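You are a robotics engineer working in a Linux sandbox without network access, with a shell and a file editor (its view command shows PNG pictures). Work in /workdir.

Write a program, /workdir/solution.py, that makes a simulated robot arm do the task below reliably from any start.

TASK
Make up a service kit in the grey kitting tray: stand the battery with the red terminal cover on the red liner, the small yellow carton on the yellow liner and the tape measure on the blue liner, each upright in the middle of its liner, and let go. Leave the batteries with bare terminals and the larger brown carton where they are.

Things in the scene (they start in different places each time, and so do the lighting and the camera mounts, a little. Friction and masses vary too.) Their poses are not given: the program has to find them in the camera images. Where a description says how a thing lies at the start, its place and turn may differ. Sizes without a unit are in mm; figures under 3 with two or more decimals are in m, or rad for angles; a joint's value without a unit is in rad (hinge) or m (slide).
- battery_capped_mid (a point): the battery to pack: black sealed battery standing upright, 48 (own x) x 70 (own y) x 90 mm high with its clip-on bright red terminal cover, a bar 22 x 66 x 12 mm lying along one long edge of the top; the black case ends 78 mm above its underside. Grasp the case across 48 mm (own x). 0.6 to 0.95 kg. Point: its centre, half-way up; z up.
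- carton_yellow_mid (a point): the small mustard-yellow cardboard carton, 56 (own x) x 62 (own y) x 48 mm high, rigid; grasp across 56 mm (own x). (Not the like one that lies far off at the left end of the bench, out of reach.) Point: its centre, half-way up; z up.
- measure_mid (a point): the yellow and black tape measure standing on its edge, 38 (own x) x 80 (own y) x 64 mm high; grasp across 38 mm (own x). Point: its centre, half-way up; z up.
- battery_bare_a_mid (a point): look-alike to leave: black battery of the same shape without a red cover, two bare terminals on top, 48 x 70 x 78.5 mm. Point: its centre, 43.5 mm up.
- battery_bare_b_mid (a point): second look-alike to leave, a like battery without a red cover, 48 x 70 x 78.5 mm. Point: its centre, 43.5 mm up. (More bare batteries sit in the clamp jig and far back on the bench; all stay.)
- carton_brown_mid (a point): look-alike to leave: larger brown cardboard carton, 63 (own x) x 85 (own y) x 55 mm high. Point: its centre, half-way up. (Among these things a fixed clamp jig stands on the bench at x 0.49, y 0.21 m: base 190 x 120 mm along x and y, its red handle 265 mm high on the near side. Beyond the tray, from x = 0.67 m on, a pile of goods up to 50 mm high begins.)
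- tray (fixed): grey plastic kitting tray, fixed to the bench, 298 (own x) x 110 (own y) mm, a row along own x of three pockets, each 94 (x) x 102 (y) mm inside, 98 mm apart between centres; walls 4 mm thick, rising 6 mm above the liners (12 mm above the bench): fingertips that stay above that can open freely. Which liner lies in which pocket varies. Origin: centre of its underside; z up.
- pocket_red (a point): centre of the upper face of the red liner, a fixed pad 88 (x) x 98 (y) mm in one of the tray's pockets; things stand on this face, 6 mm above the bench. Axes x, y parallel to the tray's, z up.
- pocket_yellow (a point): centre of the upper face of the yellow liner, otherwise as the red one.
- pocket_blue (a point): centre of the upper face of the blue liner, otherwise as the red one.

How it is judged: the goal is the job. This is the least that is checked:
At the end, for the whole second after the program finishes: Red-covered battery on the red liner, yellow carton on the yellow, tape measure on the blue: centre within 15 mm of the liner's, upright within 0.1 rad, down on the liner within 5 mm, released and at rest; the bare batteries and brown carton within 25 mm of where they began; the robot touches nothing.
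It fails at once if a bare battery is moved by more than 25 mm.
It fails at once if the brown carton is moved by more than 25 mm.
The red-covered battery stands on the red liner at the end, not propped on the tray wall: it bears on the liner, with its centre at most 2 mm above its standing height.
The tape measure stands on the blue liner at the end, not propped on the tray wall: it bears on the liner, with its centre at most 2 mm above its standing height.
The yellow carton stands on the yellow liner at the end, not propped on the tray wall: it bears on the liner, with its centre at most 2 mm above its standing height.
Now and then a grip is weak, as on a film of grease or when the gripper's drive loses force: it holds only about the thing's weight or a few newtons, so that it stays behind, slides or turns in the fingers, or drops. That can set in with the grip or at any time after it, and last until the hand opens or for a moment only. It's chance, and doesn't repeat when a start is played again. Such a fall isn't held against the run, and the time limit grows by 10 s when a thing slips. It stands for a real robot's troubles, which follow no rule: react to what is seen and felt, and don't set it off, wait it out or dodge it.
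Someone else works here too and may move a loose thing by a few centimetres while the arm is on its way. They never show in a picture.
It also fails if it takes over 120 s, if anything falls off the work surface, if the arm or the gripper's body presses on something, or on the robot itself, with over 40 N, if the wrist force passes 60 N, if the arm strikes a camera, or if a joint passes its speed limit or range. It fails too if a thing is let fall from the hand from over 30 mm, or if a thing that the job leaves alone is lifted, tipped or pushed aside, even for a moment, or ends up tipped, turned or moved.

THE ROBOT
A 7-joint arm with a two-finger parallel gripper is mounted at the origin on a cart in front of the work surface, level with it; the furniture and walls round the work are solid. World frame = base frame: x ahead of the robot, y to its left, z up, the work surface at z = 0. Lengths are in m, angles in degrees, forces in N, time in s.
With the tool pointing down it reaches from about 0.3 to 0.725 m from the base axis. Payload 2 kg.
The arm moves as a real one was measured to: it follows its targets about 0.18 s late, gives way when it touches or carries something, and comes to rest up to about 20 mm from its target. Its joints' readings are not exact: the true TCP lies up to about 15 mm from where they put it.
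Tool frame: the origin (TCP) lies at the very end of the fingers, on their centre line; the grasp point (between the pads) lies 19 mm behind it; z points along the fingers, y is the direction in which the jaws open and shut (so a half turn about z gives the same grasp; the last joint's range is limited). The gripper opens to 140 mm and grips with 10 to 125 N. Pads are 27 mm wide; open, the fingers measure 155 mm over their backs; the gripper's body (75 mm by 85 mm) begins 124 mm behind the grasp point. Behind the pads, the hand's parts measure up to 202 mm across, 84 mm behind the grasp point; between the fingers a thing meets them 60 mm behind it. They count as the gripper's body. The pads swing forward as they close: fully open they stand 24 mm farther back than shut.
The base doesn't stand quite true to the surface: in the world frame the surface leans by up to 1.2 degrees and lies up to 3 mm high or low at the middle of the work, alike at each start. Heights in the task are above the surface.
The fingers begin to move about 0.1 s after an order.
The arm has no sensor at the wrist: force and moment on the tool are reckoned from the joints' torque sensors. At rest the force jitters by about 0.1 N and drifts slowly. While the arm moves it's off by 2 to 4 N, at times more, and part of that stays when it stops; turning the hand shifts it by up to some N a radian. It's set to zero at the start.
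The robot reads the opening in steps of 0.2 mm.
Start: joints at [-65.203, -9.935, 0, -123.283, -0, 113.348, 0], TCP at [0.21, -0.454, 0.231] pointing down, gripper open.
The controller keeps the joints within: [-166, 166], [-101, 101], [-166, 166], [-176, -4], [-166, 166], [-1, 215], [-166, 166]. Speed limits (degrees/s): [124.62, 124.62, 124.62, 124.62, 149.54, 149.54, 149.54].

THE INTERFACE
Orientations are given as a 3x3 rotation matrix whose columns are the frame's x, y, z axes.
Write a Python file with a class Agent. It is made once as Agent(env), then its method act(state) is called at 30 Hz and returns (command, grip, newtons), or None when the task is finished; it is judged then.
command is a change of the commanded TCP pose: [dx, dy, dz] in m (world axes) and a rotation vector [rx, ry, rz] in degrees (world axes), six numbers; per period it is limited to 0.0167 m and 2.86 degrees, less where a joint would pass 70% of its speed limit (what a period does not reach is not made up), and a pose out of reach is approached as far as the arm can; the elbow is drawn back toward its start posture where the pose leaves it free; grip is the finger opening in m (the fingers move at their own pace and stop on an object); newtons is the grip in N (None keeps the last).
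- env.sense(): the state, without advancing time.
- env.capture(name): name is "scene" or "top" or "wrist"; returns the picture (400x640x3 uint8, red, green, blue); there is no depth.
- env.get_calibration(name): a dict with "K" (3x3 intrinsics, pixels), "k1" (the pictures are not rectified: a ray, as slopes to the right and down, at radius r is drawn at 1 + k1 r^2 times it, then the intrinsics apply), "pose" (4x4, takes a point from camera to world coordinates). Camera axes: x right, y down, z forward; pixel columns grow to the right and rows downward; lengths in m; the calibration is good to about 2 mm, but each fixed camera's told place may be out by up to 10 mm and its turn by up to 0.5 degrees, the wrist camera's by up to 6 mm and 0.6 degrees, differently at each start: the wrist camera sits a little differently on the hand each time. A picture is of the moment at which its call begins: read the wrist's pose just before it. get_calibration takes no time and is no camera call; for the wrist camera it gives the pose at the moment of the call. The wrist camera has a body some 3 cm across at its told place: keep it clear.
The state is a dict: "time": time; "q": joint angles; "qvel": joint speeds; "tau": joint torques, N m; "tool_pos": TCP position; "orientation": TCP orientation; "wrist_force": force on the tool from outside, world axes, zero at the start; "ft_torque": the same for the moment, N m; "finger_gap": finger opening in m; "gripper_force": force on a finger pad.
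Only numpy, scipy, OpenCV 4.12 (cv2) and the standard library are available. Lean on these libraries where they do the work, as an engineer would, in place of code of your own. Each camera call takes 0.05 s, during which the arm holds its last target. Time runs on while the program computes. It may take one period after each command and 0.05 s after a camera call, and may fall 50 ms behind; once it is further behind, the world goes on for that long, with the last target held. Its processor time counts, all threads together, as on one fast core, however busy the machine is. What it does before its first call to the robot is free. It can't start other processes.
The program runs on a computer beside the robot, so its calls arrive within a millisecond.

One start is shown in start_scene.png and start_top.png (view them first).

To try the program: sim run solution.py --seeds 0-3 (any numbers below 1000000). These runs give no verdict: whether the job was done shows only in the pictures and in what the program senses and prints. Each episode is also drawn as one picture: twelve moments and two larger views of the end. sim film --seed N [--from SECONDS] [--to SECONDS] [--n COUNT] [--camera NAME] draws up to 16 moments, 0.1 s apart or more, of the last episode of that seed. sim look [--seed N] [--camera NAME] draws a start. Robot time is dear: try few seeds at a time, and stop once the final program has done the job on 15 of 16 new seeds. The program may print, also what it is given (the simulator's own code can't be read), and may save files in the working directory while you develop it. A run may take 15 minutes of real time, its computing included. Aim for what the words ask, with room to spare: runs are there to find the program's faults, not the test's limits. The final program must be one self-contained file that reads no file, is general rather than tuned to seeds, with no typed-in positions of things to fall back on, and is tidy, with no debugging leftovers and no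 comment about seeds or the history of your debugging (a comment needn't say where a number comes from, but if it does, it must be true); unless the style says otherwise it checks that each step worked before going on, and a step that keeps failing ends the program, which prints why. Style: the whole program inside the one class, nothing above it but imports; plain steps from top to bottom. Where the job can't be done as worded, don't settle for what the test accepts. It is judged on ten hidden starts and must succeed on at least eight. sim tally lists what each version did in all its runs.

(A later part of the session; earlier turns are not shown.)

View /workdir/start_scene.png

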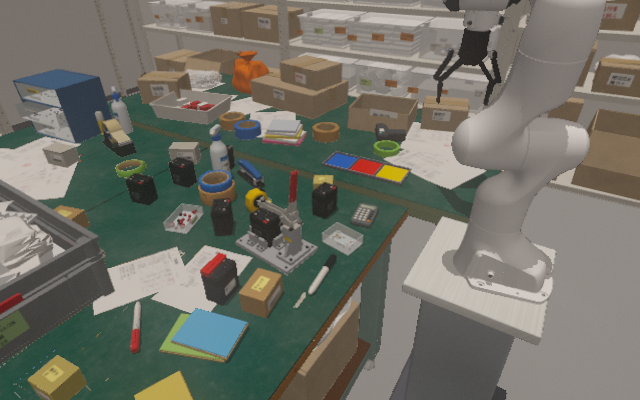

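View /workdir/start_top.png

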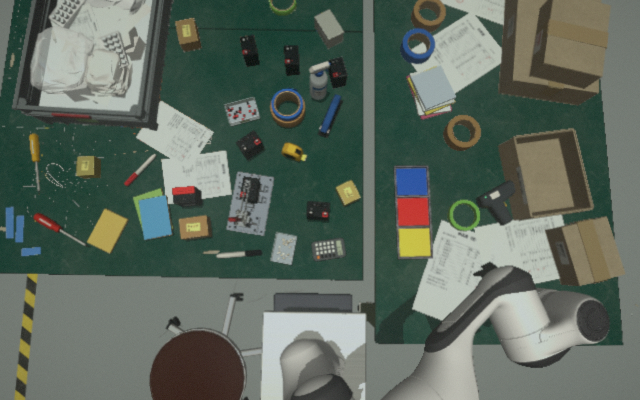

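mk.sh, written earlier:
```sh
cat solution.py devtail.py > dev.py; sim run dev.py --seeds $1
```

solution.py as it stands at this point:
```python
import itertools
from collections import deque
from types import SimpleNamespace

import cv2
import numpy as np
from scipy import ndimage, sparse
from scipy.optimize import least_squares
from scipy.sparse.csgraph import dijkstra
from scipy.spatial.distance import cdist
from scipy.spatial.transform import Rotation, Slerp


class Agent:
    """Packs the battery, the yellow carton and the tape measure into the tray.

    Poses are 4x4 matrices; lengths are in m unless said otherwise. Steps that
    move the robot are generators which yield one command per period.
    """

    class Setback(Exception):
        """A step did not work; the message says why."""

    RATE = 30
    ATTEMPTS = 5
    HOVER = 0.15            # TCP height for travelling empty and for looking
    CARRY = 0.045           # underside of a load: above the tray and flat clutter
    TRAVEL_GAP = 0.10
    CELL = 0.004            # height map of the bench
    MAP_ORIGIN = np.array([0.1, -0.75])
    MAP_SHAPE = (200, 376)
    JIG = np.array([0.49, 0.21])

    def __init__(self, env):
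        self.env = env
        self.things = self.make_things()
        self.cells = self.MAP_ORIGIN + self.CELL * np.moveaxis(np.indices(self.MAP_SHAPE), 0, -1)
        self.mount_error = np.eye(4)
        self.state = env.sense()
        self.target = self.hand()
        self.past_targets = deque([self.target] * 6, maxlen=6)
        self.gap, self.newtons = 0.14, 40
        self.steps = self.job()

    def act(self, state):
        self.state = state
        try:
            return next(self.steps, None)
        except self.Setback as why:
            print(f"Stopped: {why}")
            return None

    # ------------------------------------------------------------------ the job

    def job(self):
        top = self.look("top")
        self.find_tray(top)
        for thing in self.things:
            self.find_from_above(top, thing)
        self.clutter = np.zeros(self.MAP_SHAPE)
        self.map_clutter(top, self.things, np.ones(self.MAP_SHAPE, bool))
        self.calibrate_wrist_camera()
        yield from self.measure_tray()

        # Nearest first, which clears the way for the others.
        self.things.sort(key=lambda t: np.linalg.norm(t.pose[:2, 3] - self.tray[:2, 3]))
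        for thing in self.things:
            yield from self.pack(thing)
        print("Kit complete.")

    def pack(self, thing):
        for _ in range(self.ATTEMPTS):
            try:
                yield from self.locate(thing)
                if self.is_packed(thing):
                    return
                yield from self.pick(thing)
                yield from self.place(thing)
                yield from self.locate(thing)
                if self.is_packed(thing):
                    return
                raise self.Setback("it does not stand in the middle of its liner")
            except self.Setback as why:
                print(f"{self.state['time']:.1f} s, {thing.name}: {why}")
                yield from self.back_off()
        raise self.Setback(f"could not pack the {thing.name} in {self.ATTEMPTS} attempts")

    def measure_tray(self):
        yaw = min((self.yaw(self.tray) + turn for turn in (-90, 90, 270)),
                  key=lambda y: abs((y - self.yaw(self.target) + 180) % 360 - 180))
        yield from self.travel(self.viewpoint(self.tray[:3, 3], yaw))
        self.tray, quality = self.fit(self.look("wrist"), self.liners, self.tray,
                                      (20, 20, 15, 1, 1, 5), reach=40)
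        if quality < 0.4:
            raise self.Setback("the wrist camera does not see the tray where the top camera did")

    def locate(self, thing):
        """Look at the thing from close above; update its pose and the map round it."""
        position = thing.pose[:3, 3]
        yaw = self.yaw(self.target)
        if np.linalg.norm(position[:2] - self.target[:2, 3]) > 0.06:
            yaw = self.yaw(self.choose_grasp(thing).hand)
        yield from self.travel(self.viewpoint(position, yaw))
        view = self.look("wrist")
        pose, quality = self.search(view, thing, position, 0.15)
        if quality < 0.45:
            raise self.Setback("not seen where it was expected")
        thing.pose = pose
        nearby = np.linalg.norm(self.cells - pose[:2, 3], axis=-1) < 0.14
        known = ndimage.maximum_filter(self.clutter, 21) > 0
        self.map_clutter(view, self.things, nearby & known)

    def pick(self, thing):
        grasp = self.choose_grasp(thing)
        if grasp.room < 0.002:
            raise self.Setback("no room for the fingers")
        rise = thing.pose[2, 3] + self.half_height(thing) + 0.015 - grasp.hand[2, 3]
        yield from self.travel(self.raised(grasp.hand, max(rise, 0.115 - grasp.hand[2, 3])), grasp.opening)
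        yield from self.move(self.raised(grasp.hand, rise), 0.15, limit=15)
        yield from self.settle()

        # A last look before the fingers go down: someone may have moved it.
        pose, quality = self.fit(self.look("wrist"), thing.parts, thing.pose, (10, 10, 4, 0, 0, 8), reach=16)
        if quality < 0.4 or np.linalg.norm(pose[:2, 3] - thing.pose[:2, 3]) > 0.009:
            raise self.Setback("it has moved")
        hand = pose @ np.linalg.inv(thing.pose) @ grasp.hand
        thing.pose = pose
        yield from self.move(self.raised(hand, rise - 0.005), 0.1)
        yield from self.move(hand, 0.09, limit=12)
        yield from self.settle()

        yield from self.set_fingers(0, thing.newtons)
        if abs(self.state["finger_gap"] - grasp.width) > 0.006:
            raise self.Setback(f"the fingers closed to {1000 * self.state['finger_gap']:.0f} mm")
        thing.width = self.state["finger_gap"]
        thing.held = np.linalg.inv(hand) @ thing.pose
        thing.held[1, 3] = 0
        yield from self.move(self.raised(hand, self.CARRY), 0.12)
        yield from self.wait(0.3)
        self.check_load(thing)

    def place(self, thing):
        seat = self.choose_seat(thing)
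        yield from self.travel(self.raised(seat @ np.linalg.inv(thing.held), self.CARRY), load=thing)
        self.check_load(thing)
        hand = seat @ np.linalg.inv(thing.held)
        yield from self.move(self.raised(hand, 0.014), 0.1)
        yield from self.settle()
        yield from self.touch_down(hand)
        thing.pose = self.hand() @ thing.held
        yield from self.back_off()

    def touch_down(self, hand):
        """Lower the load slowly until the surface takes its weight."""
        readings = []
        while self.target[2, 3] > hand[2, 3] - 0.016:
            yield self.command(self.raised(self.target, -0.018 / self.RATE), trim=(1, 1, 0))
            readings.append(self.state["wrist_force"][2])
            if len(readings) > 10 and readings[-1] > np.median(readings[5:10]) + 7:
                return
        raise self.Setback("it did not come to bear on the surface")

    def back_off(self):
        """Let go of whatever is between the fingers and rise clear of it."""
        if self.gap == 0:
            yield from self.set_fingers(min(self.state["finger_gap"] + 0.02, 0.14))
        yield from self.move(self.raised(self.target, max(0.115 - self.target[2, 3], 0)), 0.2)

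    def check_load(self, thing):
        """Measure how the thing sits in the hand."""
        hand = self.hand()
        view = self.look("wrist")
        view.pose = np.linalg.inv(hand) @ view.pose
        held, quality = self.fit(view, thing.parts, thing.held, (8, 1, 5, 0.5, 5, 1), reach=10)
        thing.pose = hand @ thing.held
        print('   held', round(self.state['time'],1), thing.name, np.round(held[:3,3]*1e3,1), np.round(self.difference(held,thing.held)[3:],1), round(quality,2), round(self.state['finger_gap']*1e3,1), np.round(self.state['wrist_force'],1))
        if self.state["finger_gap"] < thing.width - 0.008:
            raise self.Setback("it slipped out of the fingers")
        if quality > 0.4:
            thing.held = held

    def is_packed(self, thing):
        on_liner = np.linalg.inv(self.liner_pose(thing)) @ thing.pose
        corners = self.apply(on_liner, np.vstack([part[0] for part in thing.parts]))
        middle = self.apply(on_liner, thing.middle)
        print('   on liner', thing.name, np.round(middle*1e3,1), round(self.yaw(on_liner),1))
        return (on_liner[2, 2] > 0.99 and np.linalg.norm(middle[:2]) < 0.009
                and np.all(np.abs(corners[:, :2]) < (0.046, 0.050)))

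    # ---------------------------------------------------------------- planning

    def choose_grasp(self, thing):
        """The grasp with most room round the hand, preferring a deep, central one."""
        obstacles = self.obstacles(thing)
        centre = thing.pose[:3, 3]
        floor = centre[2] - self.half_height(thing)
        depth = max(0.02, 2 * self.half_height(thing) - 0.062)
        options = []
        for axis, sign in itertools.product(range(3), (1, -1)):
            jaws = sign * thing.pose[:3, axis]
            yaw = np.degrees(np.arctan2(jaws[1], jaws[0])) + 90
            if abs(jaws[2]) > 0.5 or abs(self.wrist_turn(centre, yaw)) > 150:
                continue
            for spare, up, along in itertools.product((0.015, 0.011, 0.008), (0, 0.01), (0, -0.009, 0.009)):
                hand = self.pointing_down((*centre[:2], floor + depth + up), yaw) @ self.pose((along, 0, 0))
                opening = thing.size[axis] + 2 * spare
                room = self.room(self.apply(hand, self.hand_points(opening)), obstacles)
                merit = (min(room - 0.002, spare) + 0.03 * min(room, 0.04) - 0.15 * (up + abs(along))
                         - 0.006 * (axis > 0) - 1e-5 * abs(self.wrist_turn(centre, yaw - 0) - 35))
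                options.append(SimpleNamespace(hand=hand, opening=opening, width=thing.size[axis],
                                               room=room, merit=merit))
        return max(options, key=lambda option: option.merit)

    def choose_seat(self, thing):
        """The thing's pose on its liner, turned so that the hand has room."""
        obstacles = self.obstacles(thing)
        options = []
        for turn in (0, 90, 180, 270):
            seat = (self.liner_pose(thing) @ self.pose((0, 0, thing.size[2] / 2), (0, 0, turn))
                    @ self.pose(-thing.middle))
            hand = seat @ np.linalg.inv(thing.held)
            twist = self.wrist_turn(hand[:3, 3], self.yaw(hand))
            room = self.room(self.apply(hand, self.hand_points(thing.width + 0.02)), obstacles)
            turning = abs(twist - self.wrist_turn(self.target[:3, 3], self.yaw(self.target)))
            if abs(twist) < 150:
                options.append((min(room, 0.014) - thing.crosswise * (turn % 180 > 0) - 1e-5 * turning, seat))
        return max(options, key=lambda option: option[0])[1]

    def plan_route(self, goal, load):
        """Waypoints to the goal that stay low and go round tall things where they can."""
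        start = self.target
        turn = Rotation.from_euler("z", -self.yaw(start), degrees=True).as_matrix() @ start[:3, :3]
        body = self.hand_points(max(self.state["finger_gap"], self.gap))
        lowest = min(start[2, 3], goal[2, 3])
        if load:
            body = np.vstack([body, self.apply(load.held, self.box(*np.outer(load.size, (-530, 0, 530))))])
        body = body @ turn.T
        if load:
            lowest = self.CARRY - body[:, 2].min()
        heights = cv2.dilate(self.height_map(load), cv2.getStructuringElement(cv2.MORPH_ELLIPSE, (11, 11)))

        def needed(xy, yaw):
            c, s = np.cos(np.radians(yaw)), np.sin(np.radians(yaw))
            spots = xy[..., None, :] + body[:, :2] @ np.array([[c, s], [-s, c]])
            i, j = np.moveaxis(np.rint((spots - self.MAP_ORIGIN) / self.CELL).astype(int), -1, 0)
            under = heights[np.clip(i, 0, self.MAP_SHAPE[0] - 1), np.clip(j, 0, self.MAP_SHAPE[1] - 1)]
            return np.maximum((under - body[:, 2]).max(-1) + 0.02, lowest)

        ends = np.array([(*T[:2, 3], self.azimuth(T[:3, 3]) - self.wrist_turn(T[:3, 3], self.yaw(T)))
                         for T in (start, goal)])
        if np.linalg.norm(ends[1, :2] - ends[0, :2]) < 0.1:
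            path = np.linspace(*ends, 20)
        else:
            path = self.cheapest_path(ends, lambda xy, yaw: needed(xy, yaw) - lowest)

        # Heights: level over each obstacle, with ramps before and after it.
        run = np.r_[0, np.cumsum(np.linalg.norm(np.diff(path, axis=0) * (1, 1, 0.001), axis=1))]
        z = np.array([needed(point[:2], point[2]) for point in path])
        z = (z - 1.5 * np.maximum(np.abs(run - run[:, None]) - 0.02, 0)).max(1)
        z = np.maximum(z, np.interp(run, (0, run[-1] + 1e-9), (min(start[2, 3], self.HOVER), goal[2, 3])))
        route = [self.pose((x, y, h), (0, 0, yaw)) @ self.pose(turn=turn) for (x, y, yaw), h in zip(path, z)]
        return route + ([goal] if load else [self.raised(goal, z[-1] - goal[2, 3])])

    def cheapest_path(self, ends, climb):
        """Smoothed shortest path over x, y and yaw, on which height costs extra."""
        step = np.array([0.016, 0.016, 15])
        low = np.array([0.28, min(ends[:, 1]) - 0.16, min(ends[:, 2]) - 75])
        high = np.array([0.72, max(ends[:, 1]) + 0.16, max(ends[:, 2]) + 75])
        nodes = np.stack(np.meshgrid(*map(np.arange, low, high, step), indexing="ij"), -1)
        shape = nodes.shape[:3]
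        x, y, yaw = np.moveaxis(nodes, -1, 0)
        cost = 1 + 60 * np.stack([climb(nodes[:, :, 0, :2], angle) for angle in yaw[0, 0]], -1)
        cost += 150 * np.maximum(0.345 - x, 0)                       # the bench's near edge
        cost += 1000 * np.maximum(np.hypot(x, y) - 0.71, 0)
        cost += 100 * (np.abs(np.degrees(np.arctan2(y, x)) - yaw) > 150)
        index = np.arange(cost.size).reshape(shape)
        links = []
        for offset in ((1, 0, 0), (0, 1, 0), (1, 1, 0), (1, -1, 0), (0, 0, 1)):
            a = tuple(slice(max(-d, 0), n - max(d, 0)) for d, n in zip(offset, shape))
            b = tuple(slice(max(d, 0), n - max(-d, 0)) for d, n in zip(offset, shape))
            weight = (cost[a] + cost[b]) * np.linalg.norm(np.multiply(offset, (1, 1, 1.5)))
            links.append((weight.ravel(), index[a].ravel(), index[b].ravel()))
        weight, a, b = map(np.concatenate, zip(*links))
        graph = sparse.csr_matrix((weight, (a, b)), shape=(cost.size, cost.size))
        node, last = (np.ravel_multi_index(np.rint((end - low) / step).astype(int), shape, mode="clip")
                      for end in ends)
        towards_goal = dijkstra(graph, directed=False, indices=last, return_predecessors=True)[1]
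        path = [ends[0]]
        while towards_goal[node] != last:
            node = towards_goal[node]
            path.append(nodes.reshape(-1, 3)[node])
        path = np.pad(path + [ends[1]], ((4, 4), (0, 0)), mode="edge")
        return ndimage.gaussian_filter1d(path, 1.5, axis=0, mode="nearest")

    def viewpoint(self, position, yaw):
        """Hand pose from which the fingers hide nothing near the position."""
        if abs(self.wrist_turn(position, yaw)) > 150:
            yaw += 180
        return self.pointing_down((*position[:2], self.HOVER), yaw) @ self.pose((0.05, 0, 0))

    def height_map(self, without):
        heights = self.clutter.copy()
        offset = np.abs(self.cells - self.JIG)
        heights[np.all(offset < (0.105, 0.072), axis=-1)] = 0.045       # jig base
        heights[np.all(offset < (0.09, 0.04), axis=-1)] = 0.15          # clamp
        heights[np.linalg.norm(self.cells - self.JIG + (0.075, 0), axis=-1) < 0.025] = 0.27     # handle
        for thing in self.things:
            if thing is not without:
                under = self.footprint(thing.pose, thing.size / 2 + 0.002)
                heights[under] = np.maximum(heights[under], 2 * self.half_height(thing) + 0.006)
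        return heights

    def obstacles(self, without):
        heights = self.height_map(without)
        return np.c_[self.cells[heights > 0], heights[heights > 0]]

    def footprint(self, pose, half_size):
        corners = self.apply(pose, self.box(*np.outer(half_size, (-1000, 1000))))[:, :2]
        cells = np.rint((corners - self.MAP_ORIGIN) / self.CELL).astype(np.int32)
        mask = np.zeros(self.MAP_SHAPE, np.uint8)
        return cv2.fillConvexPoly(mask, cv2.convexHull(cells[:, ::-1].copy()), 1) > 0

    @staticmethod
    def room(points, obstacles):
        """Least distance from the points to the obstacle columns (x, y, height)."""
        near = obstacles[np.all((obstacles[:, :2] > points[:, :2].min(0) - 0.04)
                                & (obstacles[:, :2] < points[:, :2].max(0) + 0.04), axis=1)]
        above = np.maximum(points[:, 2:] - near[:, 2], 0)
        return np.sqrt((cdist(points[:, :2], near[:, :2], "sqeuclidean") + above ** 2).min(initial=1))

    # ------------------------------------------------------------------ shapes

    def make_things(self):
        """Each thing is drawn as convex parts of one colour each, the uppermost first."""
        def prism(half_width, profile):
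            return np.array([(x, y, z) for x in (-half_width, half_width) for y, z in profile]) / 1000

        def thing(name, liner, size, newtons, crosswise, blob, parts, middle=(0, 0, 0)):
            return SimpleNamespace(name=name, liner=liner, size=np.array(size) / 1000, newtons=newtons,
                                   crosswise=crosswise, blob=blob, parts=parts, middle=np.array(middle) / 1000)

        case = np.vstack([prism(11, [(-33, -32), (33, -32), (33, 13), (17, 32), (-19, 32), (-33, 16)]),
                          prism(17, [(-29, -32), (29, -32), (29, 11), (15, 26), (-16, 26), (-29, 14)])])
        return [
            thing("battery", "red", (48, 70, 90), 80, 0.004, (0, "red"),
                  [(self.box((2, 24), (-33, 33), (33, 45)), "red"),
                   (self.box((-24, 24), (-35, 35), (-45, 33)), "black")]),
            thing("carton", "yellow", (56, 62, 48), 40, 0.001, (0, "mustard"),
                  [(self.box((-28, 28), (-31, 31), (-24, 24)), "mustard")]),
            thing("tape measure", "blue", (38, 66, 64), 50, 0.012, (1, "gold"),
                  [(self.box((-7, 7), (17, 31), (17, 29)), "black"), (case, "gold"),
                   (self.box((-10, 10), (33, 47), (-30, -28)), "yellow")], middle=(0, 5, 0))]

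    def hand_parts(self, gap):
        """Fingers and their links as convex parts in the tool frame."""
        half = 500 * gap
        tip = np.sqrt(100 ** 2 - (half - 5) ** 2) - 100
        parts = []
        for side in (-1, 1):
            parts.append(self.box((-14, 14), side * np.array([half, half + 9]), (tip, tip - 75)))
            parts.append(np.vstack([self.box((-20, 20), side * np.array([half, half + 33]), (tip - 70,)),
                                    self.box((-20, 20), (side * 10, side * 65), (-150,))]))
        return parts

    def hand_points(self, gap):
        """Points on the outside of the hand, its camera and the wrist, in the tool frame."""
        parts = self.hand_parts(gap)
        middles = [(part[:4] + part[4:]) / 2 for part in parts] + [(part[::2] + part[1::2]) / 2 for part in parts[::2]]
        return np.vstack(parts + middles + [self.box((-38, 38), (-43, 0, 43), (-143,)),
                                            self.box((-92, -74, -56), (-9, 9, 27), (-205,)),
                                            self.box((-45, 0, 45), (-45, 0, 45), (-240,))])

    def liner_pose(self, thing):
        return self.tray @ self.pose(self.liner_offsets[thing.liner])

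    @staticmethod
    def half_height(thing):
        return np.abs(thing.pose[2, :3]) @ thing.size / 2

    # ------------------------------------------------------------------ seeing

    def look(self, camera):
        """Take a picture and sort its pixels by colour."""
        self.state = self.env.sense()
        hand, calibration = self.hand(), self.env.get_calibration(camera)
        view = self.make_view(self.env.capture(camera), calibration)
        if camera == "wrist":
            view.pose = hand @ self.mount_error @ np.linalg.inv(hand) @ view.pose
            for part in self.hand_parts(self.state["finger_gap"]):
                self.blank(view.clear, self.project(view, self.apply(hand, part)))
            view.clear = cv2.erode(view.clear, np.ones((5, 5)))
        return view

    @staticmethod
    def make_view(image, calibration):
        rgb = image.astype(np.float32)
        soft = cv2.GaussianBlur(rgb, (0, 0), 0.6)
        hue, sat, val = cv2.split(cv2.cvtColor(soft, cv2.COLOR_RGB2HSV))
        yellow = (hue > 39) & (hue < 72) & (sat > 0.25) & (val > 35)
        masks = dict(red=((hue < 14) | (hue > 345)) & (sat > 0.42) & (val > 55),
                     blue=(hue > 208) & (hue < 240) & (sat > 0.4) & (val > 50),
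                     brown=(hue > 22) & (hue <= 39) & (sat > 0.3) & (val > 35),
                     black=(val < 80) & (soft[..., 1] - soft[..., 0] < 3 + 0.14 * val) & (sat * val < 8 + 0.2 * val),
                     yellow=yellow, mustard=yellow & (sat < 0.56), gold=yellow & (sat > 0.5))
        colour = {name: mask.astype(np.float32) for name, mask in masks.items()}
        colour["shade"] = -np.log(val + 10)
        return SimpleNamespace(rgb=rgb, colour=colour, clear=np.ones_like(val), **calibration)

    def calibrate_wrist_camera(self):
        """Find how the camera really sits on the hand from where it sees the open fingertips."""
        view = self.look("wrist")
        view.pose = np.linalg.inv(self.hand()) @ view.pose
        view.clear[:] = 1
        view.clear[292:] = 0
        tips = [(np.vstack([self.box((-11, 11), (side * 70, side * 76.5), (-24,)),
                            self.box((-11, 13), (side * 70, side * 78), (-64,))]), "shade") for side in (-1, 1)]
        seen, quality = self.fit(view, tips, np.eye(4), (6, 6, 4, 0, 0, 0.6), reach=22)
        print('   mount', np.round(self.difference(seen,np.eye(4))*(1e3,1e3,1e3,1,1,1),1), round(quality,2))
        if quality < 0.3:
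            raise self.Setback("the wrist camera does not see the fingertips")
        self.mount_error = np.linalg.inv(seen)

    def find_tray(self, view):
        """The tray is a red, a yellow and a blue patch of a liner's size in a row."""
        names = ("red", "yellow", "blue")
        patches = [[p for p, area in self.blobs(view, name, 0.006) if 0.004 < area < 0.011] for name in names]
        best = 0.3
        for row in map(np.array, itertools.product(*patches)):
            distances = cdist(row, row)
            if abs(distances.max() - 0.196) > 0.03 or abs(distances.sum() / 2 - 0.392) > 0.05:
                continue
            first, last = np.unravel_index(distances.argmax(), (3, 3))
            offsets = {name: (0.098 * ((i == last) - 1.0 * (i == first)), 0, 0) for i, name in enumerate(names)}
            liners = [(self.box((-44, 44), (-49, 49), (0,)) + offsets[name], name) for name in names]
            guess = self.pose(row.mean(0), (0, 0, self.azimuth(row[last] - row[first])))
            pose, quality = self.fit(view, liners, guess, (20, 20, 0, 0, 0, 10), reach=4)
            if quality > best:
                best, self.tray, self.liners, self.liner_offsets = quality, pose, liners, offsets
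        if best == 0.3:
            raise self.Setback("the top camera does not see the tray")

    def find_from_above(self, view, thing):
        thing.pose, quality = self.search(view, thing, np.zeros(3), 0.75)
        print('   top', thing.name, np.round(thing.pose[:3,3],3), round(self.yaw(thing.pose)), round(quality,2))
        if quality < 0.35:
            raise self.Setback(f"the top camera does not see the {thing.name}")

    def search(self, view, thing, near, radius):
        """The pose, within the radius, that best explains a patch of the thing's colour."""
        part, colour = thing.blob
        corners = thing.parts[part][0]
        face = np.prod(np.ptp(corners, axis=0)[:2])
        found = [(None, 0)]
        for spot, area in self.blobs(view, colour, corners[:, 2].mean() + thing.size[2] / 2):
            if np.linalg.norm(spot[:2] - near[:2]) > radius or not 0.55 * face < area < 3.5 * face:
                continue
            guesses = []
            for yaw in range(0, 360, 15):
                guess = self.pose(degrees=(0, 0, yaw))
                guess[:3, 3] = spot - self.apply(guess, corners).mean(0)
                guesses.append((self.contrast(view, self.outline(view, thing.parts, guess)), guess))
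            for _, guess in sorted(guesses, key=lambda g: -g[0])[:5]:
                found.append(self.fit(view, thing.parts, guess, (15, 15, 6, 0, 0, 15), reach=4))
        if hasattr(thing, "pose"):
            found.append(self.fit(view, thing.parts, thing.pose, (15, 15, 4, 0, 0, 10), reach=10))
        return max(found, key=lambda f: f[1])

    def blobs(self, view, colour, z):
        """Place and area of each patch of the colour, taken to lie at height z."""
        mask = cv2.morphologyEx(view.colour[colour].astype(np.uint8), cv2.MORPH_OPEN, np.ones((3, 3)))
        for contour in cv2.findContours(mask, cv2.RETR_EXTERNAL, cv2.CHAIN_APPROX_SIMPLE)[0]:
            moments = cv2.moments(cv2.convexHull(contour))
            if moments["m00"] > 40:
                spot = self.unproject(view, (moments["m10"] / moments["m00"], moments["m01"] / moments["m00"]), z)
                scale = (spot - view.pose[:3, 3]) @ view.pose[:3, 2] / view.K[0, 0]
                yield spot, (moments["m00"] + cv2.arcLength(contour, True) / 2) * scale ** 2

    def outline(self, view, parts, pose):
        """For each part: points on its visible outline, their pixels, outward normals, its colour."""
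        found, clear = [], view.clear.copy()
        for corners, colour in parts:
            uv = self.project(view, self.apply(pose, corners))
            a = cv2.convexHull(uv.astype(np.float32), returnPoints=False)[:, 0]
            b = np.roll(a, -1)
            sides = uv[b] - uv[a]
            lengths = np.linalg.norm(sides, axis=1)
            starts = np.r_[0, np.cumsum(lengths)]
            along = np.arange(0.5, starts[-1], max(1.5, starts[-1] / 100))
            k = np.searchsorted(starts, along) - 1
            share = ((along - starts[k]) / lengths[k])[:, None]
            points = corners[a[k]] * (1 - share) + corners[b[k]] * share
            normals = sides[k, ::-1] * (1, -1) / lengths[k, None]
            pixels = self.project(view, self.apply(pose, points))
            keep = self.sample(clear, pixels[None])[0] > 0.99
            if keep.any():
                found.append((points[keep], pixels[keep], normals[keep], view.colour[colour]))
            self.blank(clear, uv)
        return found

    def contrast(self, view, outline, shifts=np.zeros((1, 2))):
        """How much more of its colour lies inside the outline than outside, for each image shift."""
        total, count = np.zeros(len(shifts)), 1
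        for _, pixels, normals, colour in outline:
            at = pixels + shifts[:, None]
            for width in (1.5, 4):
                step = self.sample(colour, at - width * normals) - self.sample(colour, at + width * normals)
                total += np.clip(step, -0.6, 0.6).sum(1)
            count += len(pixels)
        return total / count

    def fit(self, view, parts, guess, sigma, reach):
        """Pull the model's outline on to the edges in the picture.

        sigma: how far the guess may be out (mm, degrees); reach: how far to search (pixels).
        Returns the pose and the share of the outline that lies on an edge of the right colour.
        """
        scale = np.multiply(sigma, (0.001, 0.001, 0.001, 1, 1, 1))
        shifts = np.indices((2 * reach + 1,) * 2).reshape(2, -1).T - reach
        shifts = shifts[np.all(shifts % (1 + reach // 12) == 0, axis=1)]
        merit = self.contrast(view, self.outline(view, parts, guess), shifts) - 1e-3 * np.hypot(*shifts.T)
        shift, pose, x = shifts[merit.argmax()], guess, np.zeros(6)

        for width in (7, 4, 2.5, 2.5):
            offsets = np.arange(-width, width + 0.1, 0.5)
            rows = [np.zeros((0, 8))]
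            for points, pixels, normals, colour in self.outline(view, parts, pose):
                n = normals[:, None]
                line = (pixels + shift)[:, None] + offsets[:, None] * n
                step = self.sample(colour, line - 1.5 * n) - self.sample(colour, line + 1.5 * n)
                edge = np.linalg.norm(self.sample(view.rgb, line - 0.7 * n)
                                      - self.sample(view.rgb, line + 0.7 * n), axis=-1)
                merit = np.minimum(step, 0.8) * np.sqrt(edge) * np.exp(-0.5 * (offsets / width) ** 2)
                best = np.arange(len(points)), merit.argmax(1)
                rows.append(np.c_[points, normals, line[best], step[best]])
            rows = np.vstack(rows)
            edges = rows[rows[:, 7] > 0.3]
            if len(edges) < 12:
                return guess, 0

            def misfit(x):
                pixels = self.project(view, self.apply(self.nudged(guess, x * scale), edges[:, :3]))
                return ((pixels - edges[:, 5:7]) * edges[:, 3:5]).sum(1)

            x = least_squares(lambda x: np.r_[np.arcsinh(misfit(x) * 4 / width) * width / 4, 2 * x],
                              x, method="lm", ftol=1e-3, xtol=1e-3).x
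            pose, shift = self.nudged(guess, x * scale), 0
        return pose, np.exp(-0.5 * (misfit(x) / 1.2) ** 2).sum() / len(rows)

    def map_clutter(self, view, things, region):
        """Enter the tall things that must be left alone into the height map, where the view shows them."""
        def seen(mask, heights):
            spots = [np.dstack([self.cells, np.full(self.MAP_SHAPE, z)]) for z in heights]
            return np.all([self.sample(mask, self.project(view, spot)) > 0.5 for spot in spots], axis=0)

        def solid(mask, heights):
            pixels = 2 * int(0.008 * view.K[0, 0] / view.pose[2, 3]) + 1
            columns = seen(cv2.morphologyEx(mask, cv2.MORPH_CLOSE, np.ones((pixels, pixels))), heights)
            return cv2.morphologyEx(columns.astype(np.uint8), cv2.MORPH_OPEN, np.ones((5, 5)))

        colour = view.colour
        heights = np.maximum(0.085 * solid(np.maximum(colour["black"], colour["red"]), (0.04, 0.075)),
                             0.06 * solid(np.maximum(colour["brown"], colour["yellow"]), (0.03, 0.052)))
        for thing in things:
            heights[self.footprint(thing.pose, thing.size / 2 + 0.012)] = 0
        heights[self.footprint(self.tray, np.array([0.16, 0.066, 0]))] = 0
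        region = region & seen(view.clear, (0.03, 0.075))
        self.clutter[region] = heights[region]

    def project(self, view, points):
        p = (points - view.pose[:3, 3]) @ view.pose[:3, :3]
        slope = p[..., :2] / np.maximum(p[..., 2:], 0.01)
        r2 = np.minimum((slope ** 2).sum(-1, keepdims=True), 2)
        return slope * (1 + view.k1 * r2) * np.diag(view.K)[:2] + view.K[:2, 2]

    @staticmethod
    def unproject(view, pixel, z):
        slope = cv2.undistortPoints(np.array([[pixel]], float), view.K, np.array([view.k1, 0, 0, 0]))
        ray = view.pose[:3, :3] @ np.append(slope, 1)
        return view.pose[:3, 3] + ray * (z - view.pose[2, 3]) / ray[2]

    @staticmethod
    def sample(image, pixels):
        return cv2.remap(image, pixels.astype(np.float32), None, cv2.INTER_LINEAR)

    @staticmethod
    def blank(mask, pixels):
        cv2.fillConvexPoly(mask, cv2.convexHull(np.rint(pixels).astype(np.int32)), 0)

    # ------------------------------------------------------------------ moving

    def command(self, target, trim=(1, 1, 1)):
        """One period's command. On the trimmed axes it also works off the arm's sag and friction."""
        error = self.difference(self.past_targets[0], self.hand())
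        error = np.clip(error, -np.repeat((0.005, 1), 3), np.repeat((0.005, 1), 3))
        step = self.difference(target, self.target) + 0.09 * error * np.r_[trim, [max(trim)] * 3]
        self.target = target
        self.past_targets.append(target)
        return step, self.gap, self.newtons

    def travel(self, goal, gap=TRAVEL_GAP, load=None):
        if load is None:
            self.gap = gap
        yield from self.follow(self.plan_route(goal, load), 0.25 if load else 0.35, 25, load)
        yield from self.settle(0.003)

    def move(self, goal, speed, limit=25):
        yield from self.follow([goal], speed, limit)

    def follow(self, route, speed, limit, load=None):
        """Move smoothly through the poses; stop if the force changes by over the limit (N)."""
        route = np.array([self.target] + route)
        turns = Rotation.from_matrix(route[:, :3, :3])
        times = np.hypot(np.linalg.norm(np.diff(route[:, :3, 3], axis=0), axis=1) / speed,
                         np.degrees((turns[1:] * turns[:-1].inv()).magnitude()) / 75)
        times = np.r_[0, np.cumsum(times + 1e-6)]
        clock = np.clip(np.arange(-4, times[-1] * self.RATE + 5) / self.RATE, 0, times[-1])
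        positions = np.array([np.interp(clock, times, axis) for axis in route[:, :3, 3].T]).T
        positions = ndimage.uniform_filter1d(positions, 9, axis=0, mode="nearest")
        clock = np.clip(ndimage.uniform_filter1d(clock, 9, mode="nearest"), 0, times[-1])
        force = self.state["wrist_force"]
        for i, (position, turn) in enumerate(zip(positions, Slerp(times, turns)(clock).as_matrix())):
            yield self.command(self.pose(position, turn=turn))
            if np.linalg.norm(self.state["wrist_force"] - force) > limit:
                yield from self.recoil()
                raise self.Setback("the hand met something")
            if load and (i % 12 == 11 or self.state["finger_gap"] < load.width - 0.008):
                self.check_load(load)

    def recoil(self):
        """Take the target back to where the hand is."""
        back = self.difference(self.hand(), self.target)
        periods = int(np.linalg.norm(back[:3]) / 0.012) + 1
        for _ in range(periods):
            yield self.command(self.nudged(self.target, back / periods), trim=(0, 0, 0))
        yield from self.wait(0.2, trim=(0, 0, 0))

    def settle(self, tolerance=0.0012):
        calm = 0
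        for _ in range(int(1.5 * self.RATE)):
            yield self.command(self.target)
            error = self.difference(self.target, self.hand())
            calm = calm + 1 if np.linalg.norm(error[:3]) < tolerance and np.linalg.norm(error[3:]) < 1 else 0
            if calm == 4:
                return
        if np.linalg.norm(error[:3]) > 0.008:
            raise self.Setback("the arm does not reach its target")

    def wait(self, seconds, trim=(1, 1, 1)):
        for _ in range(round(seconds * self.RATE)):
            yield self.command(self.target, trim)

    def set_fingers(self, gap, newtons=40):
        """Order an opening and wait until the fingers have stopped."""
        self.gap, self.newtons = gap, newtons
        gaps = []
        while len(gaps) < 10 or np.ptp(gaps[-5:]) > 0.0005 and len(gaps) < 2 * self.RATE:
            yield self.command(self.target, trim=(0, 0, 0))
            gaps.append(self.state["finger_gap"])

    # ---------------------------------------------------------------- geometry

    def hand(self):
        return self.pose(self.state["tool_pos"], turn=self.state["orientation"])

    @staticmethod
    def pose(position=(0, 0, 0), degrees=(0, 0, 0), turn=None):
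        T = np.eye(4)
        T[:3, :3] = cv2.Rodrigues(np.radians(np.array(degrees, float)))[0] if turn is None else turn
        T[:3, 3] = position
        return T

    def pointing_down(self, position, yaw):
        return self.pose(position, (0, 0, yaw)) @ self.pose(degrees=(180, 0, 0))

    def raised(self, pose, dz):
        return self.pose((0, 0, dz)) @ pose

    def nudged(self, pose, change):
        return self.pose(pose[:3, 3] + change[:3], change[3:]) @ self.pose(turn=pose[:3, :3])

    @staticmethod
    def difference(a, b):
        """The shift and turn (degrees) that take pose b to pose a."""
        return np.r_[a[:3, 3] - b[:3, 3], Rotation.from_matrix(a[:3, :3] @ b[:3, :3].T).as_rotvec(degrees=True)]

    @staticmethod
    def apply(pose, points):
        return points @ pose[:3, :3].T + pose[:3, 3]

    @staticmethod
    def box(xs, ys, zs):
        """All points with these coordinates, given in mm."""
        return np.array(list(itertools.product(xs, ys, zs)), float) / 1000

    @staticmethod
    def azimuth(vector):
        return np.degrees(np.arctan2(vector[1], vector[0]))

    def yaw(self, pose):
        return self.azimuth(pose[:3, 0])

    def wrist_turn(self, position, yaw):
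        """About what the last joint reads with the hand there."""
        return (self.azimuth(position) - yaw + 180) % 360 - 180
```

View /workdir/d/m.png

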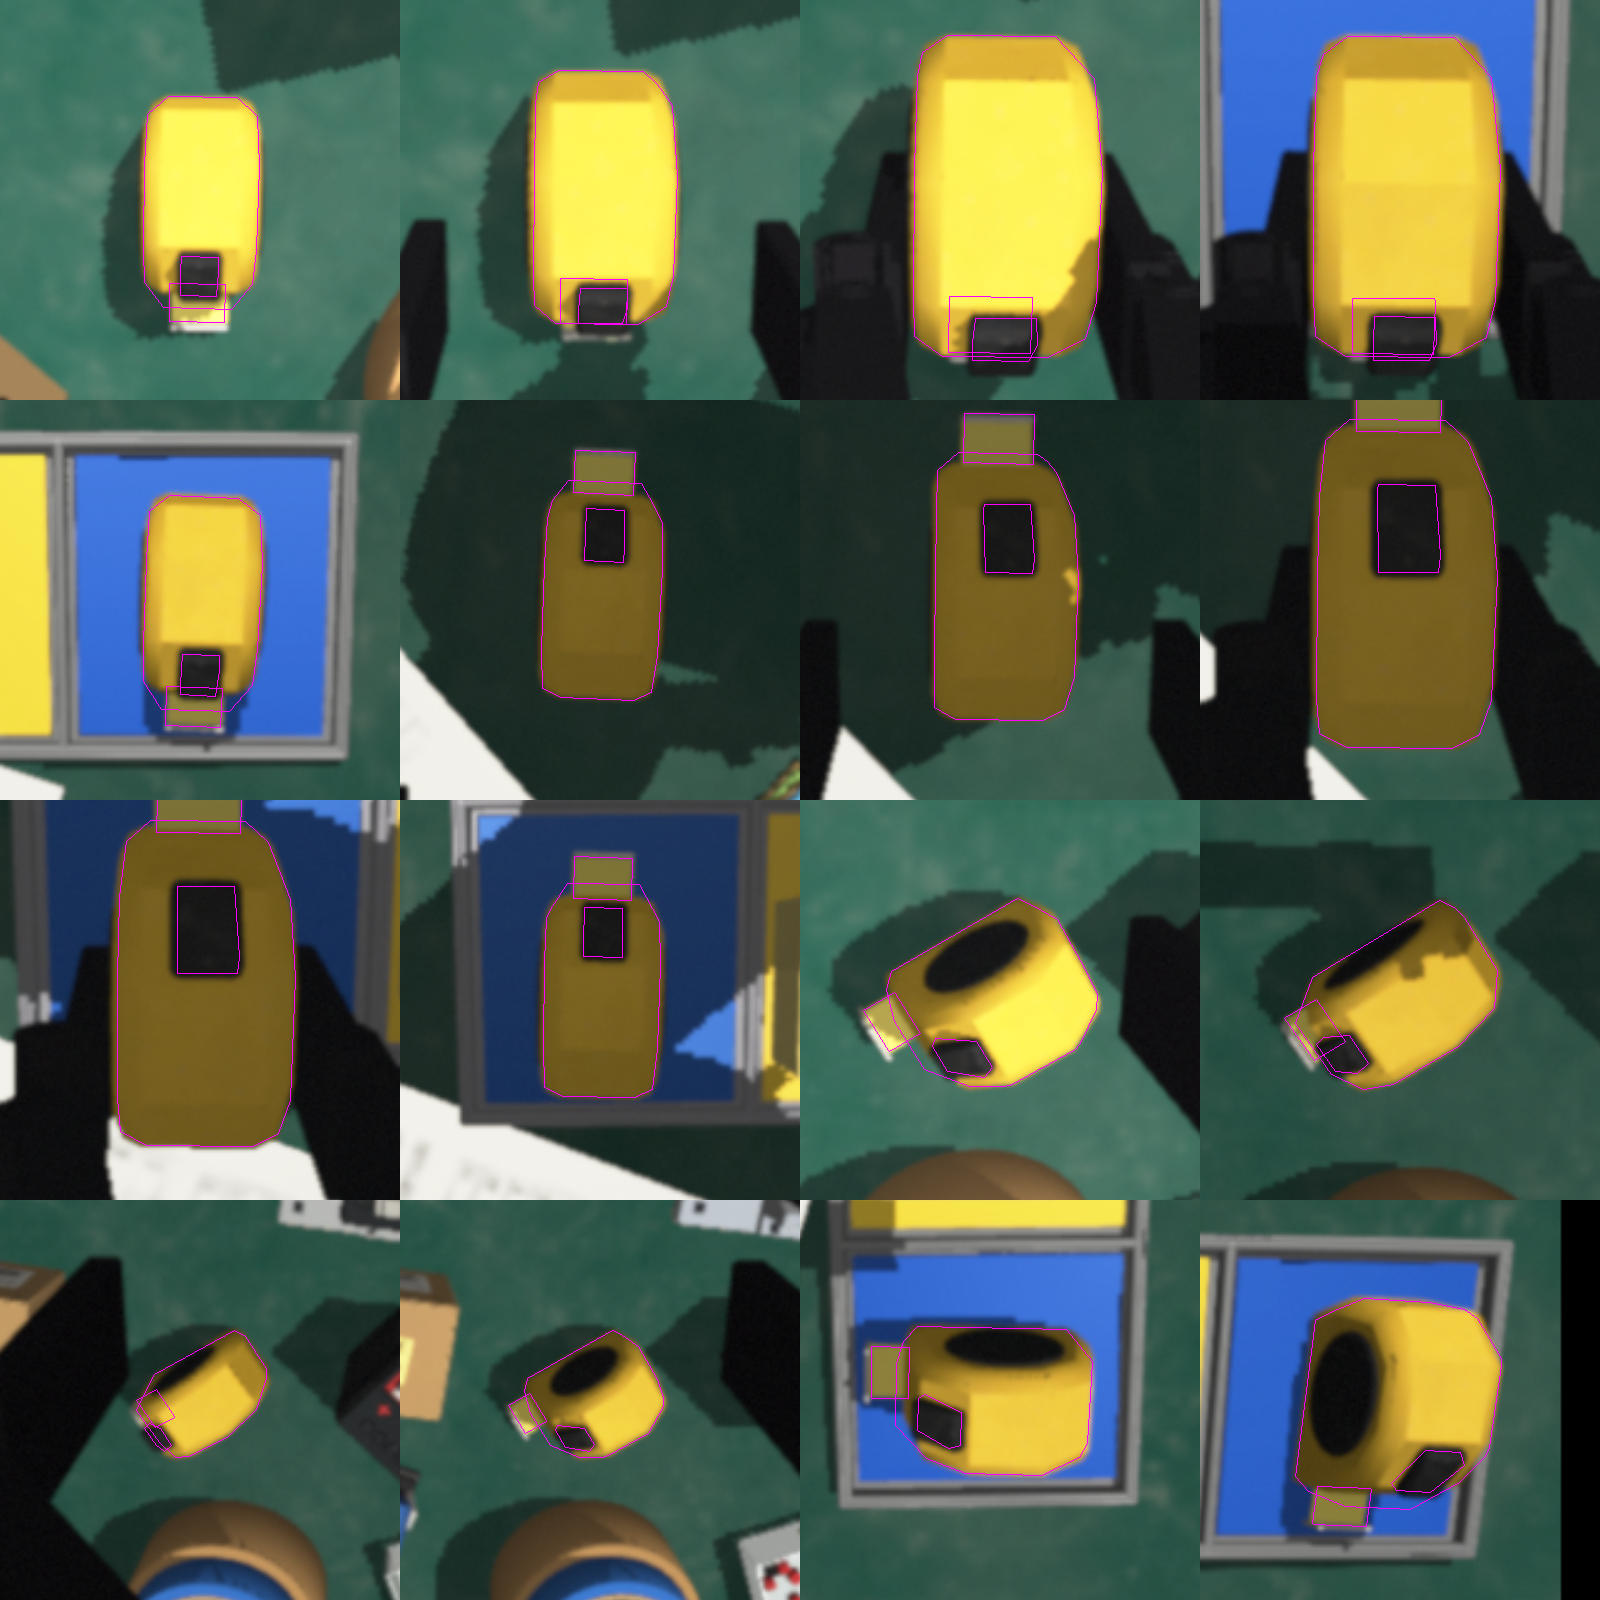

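```bash
cd /workdir; cat > ed.py <<'E'
def edit(pairs,f='solution.py'):
    s=open(f).read()
    for a,b in pairs:
        if isinstance(a,tuple):
            i=s.index(a[0]);j=s.index(a[1],i);s=s[:i]+b+s[j:]
        else:
            assert s.count(a)==1,(s.count(a),a);s=s.replace(a,b)
    open(f,'w').write(s)
E
cat > e1.py <<'E'
from ed import edit
edit([
(("        case = np.vstack","        return [\n"),'''        case = np.vstack([
            prism(11.5, [(-30, -32), (32, -32), (32, 2), (29, 14), (15, 32), (-15, 32), (-30, 10), (-33, -10)]),
            prism(17.5, [(-26, -32), (30, -32), (26, 12), (13, 24), (-13, 24), (-28, 8)])])
'''),
('[(self.box((-7, 7), (17, 31), (17, 29)), "black"), (case, "gold"),','[(prism(6.5, [(14, 28), (18, 32), (30, 16), (27, 11)]), "black"), (case, "gold"),'),
("middle=(0, 5, 0)","middle=(0, 6, 0)"),
("deque([self.target] * 6, maxlen=6)","deque([self.target] * 10, maxlen=10)"),
("        error = self.difference(self.past_targets[0], self.hand())\n","        error = np.mean([self.difference(self.past_targets[i], self.hand()) for i in (0, 3, 6)], axis=0)\n"),
("        yield from self.settle(0.003)\n","        yield from self.wait(0.25)\n"),
(("    def settle(","    def wait("),'''    def settle(self):
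        """Wait for the arm to come to its target."""
        calm = 0
        for _ in range(self.RATE):
            yield self.command(self.target)
            error = np.linalg.norm(self.difference(self.target, self.hand())[:3] * (1, 1, 0.5))
            calm = calm + 1 if error < 0.0025 else 0
            if calm == 3:
                return
        if error > 0.01:
            raise self.Setback("the arm does not reach its target")

'''),
("""        yield from self.travel(self.raised(grasp.hand, max(rise, 0.115 - grasp.hand[2, 3])), grasp.opening)
        yield from self.move(self.raised(grasp.hand, rise), 0.15, limit=15)
        yield from self.settle()
""","""        yield from self.travel(self.raised(grasp.hand, max(rise, 0.115 - grasp.hand[2, 3])), grasp.opening)
        yield from self.move(self.raised(grasp.hand, rise), 0.12, limit=12)
        yield from self.wait(0.2)
"""),
("""        yield from self.move(self.raised(hand, rise - 0.005), 0.1)
        yield from self.move(hand, 0.09, limit=12)
""","""        yield from self.move(self.raised(hand, rise - 0.005), 0.1)
        yield from self.settle()
        yield from self.move(hand, 0.08, limit=10)
"""),
("        yield from self.wait(0.3)\n        self.check_load","        yield from self.wait(0.15)\n        self.check_load"),
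(("    def place(","    def back_off("),'''    def place(self, thing):
        seat = self.choose_seat(thing)
        yield from self.travel(self.raised(self.liner_pose(thing) @ seat @ np.linalg.inv(thing.held), self.CARRY),
                               load=thing)
        self.update_tray(self.check_load(thing))
        hand = self.liner_pose(thing) @ seat @ np.linalg.inv(thing.held)
        yield from self.move(self.raised(hand, 0.016), 0.06)
        yield from self.settle()
        yield from self.touch_down(hand)
        thing.pose = self.hand() @ thing.held
        yield from self.back_off()

    def touch_down(self, hand):
        """Lower the load slowly until the surface stops it and pushes back."""
        forces, heights = [], []
        while self.target[2, 3] > hand[2, 3] - 0.04 and self.hand()[2, 3] > hand[2, 3] - 0.011:
            yield self.command(self.raised(self.target, -0.03 / self.RATE), trim=(1, 1, 0))
            forces.append(self.state["wrist_force"][2])
            heights.append(self.state["tool_pos"][2])
            if len(forces) > 12 and min(forces[-3:]) > np.median(forces[:10]) + 4.5 and np.ptp(heights[-4:]) < 0.001:
                print('   touch', np.round((self.hand()[:3,3]-hand[:3,3])*1e3,1))
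                return
        raise self.Setback("it did not come to bear on the surface")

'''),
("""            seat = (self.liner_pose(thing) @ self.pose((0, 0, thing.size[2] / 2), (0, 0, turn))
                    @ self.pose(-thing.middle))
            hand = seat @ np""","""            seat = self.pose((0, 0, thing.size[2] / 2), (0, 0, turn)) @ self.pose(-thing.middle)
            hand = self.liner_pose(thing) @ seat @ np"""),
(("        hand = self.hand()\n        view = self.look(\"wrist\")\n        view.pose = np.linalg.inv(hand)","    def is_packed"),'''        view = self.look("wrist")
        hand = self.hand()
        in_hand = SimpleNamespace(**{**vars(view), "pose": np.linalg.inv(hand) @ view.pose})
        held, quality = self.fit(in_hand, thing.parts, thing.held, (8, 1, 5, 0.5, 5, 1), reach=10)
        d=self.difference(held,thing.held)
        if quality<.5 or np.abs(d[:3]).max()>.003 or np.abs(d[3:]).max()>3 or abs(self.state["finger_gap"]-thing.width)>.001: print('   held', round(self.state['time'],1), thing.name, np.round(held[:3,3]*1e3,1), np.round(d[3:],1), round(quality,2), round(self.state['finger_gap']*1e3,1), np.round(self.state['wrist_force'],1))
        if quality > 0.4:
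            thing.held = held
        thing.pose = hand @ thing.held
        if self.state["finger_gap"] < thing.width - 0.008:
            raise self.Setback("it slipped out of the fingers")
        return view

    def update_tray(self, view):
        """Correct the tray's pose from this view, so that the arm's errors here cancel out."""
        clear = view.clear.copy()
        for thing in self.things:
            self.blank(clear, self.project(view, self.apply(thing.pose, self.box(*np.outer(thing.size, (-540, 540))))))
        tray, quality = self.fit(SimpleNamespace(**{**vars(view), "clear": clear}), self.liners, self.tray,
                                 (6, 6, 2, 0, 0, 1), reach=14)
        print('   tray', np.round(self.difference(tray,self.tray)[:3]*1e3,1), round(quality,2))
        if quality > 0.5:
            self.tray = tray

'''),
("""        thing.pose = pose
        nearby""","""        thing.pose = pose
        print('   at', round(self.state['time'],1), thing.name, np.round(pose[:3,3],3), round(self.yaw(pose)), round(quality,2))
        if np.linalg.norm(pose[:2, 3] - self.liner_pose(thing)[:2, 3]) < 0.05:
            self.update_tray(view)
        nearby"""),
("        print('   on liner'","        if np.linalg.norm(middle)<.1: print('   on liner'"),
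("        if quality < 0.45:\n            raise self.Setback(\"not seen","        if quality < 0.4:\n            raise self.Setback(\"not seen"),
("rows = [np.zeros((0, 8))]","rows = [np.zeros((0, 9))]"),
("rows.append(np.c_[points, normals, line[best], step[best]])","rows.append(np.c_[points, normals, line[best], step[best], self.sample(colour, line).min(1) == 1])"),
("        return pose, np.exp(-0.5 * (misfit(x) / 1.2) ** 2).sum() / len(rows)","        # Where the background has the part's own colour, a missing edge counts only half.\n        return pose, np.exp(-0.5 * (misfit(x) / 1.2) ** 2).sum() / (len(rows) - 0.5 * rows[:, 8].sum())"),
("        print('   top', thing.name, np.round(thing.pose[:3,3],3), round(self.yaw(thing.pose)), round(quality,2))\n",""),
])
E
python3 e1.py; sh mk.sh 9-13
```

```text
seed 9: ran (69.52 s, 1.68 s of it while the program computed)
  peaks (forces smoothed over 0.04 s; joint_speed as a share of its limit): {'wrist_N': 9.88, 'joint_speed': 0.5}; upsets: ['battery_capped was moved 22 mm at 52.2 s']
  printed:
       mount [-0.9 -2.8 -1.8  0.   0.   0. ] 0.6
       at 4.4 tape measure [ 0.478 -0.043  0.035] -150 0.64
       held 9.1 tape measure [ -1.6   0.1 -12.4] [ 0.1  1.1 -0.1] 0.41 36.6 [ 0.3 -0.5 -3.7]
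       held 9.5 tape measure [ -2.2   0.2 -13.5] [0.  1.1 0. ] 0.42 36.6 [ 0.8 -0.7 -3.1]
       held 9.9 tape measure [ -2.3   0.2 -13.6] [0.  0.5 0.1] 0.37 36.6 [-0.5  1.2 -3. ]
       held 10.4 tape measure [ -2.    0.1 -13.2] [ 0.  -0.2  0. ] 0.39 36.6 [-0.7 -0.1 -3.2]
       tray [3.4 1.3 0.8] 0.91
       touch [-3.2  2.4  2.2]
       at 16.7 tape measure [ 0.557 -0.413  0.034] -174 0.88
       tray [-3.  -2.1  0.1] 0.91
       on liner tape measure [-3.4  2.3 27.3] 179.5
       at 21.1 carton [0.636 0.212 0.03 ] 27 0.96
       held 27.5 carton [-7.9 -0.  -5.5] [-0.   9.2  0. ] 0.87 60.7 [-1.9  3.  -1.5]
       tray [ 3.4  5.8 -0.7] 0.89
       touch [-4.3  3.4  6.2]
       at 36.6 carton [ 0.456 -0.426  0.029] 6 0.96
       tray [-2.4 -3.8  0.5] 0.91
       on liner carton [-8.   5.6 21.9] -0.7
    36.6 s, carton: it does not stand in the middle of its liner
       at 37.6 carton [ 0.456 -0.425  0.029] 6 0.97
       tray [0.1 0.1 0.2] 0.91
       on liner carton [-7.8  5.6 21.8] -0.8
       tray [ 1.6  1.8 -1. ] 0.98
       touch [-2.3  2.2 -2. ]
       at 49.5 carton [ 0.459 -0.428  0.029] -172 0.86
       tray [-3.5 -2.5  0.1] 0.92
       on liner carton [-3.4  2.9 22.7] -179.1
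       at 52.9 battery [0.455 0.341 0.052] -146 0.89
       tray [ 2.6  5.7 -1.5] 0.99
       touch [ 1.8  2.3 -0.7]
       at 68.1 battery [ 0.367 -0.437  0.045] -171 0.48
       tray [-3.8 -3.4 -0.8] 0.91
       on liner battery [ 3.1  3.6 40.9] -177.7
    Kit complete.
    log ae966
seed 10: ran (50.88 s, 1.12 s of it while the program computed)
  peaks (forces smoothed over 0.04 s; joint_speed as a share of its limit): {'wrist_N': 10.47, 'joint_speed': 0.5}
  printed:
       mount [ 2.6  3.9  2.5  0.   0.  -0.2] 0.7
       at 3.6 tape measure [ 0.484 -0.04   0.035] 179 0.91
       held 8.5 tape measure [ -3.3   0.2 -13.1] [ 0.   2.5 -0. ] 0.8 36.6 [-0.4  0.8 -1.7]
       tray [3.6 4.2 0.1] 0.98
       touch [1.6 0.8 4.6]
       at 14.7 tape measure [ 0.444 -0.389  0.035] -168 0.87
       tray [-3.8 -3.5 -0. ] 0.94
       on liner tape measure [-1.3  0.6 29.2] -0.3
       at 17.7 carton [0.554 0.043 0.024] 158 0.91
       tray [ 4.7  6.9 -0.6] 0.98
       touch [-0.2 -0.6 -5.8]
       at 30.7 carton [ 0.348 -0.415  0.026] -168 0.97
       tray [-1.7 -4.2  0.4] 0.93
       on liner carton [ 3.3  2.2 18.1] -0.3
       at 34.0 battery [0.528 0.347 0.046] 99 0.86
       held 39.0 battery [ -4.5   0.6 -20.5] [ 0.1  1.8 -0.1] 0.78 46.8 [ 0.7 -1.4 -8.2]
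       tray [ 1.2 -1.3  1.4] 0.98
       touch [-0.9  0.5  1.9]
       at 49.4 battery [ 0.54  -0.376  0.048] 12 0.56
       tray [-3.2 -2.9  0.2] 0.93
       on liner battery [ 1.1 -1.  43.2] -179.6
    Kit complete.
    log 7a1c9
seed 11: ran (63.89 s, 1.43 s of it while the program computed)
  peaks (forces smoothed over 0.04 s; joint_speed as a share of its limit): {'wrist_N': 8.6, 'joint_speed': 0.58}
  printed:
       mount [ 4.  -2.6  1.5  0.   0.   0.3] 0.73
       at 4.6 carton [ 0.484 -0.048  0.021] -131 0.96
       tray [4.2 6.5 0.8] 0.87
       touch [-0.5 -0.9 -3.8]
       at 16.9 carton [ 0.312 -0.39   0.024] -10 0.9
       tray [-4.7 -4.  -1.4] 0.91
       on liner carton [ 0.8  0.6 19.8] 179.8
       at 21.9 battery [0.671 0.281 0.048] -50 0.83
       held 26.4 battery [ -1.5  -0.8 -21.5] [-0.1  1.6 -0.1] 0.76 46.8 [ 1.9  0.3 -7.1]
       tray [ 4.1 -1.2  0.7] 0.97
       touch [ 1.6 -1.2  2.5]
       at 36.6 battery [ 0.508 -0.428  0.047] 170 0.61
       tray [-3.4 -3.2 -0.5] 0.94
       on liner battery [-1.6  0.4 43.4] -0.3
       at 41.9 tape measure [0.563 0.366 0.037] 156 0.84
       held 46.7 tape measure [-4.8  0.4 -1.9] [ 0.2 -1.5 -0.4] 0.42 4.1 [2.4 1.2 1.6]
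    46.7 s, tape measure: it slipped out of the fingers
       at 48.4 tape measure [0.566 0.366 0.038] 155 0.77
       tray [ 3.5 10.   0.8] 0.88
       touch [ 0.1 -0.6  0.7]
       at 62.3 tape measure [ 0.411 -0.401  0.038] 169 0.85
       tray [-2.1 -3.3  1.4] 0.9
       on liner tape measure [ 1.   3.2 31.8] -0.7
    Kit complete.
    log 6d470
seed 12: ran (54.48 s, 1.23 s of it while the program computed)
  peaks (forces smoothed over 0.04 s; joint_speed as a share of its limit): {'wrist_N': 9.75, 'joint_speed': 0.54}
  printed:
       mount [-2.3  0.6 -4.2  0.   0.   0.1] 0.66
       at 3.8 carton [ 0.609 -0.041  0.023] -14 0.98
       tray [3.9 2.5 1.7] 0.96
       touch [ 1.9 -1.  -3.6]
       at 15.0 carton [ 0.561 -0.308  0.028] -7 0.95
       tray [-3.5 -3.2 -0.6] 0.99
       on liner carton [ 1.2 -0.  21.4] 0.3
       at 18.4 battery [0.685 0.181 0.049] -104 0.85
       held 23.5 battery [ -3.6  -1.3 -20.5] [-0.2  1.8  0.1] 0.79 46.8 [-0.3 -1.  -8.6]
       tray [ 3.3  7.  -2.1] 0.99
       touch [ 2.5 -1.4 -0.6]
       at 32.2 battery [ 0.365 -0.283  0.048] 173 0.56
       tray [-4.5 -3.9 -1. ] 0.98
       on liner battery [ 1.9 -1.2 43.7] 179.5
       at 37.4 tape measure [0.552 0.366 0.039] 176 0.77
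       tray [4.8 3.2 1.3] 0.99
       touch [ 3.7 -0.8  0.2]
       at 52.8 tape measure [ 0.465 -0.3    0.035] -7 0.84
       tray [-4.2 -4.5  0.1] 0.99
       on liner tape measure [ 3.8  0.7 29.3] -0.2
    Kit complete.
    log 64931
seed 13: ran (59.27 s, 1.23 s of it while the program computed)
  peaks (forces smoothed over 0.04 s; joint_speed as a share of its limit): {'wrist_N': 9.8, 'joint_speed': 0.54}; upsets: ['battery_capped was moved 32 mm at 4.3 s']
  printed:
       mount [-0.7 -3.7 -3.1  0.   0.   0.2] 0.65
       at 4.8 carton [0.645 0.03  0.027] -136 0.98
       tray [ 2.7  3.9 -0. ] 0.99
       touch [-0.5  0.2 -4.4]
       at 18.6 carton [ 0.477 -0.413  0.027] -4 0.95
       tray [-3.3 -2.8 -0.3] 0.95
       on liner carton [-1.1  1.2 21.3] 0.3
       at 21.5 battery [0.662 0.109 0.047] -135 0.87
       held 26.8 battery [ -3.5  -0.5 -20.2] [-0.1  1.5 -0.1] 0.78 46.8 [ 0.3 -0.1 -8. ]
       tray [ 3.1  5.5 -0.2] 0.98
       touch [ 1.5  1.9 -1.2]
       at 35.4 battery [ 0.382 -0.402  0.046] 176 0.48
       tray [-3.7 -3.3 -0.6] 0.94
       on liner battery [ 2.2  2.5 40.6] -179.4
       at 41.0 tape measure [0.42 0.37 0.04] 155 0.86
       tray [ 3.4 -1.9  1.3] 0.98
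       touch [ 1.3 -1.3  0.5]
       at 57.7 tape measure [ 0.576 -0.431  0.038] -5 0.86
       tray [-2.8 -2.3  0.2] 0.94
       on liner tape measure [ 1.4  0.1 32.3] 0.2
    Kit complete.
    log d0d35
seed 9 drawn, picture: /workdir/pics/film_16_9.png
seed 10 drawn, picture: /workdir/pics/film_16_10.png
seed 11 drawn, picture: /workdir/pics/film_16_11.png
seed 12 drawn, picture: /workdir/pics/film_16_12.png
seed 13 drawn, picture: /workdir/pics/film_16_13.png
5 run
```

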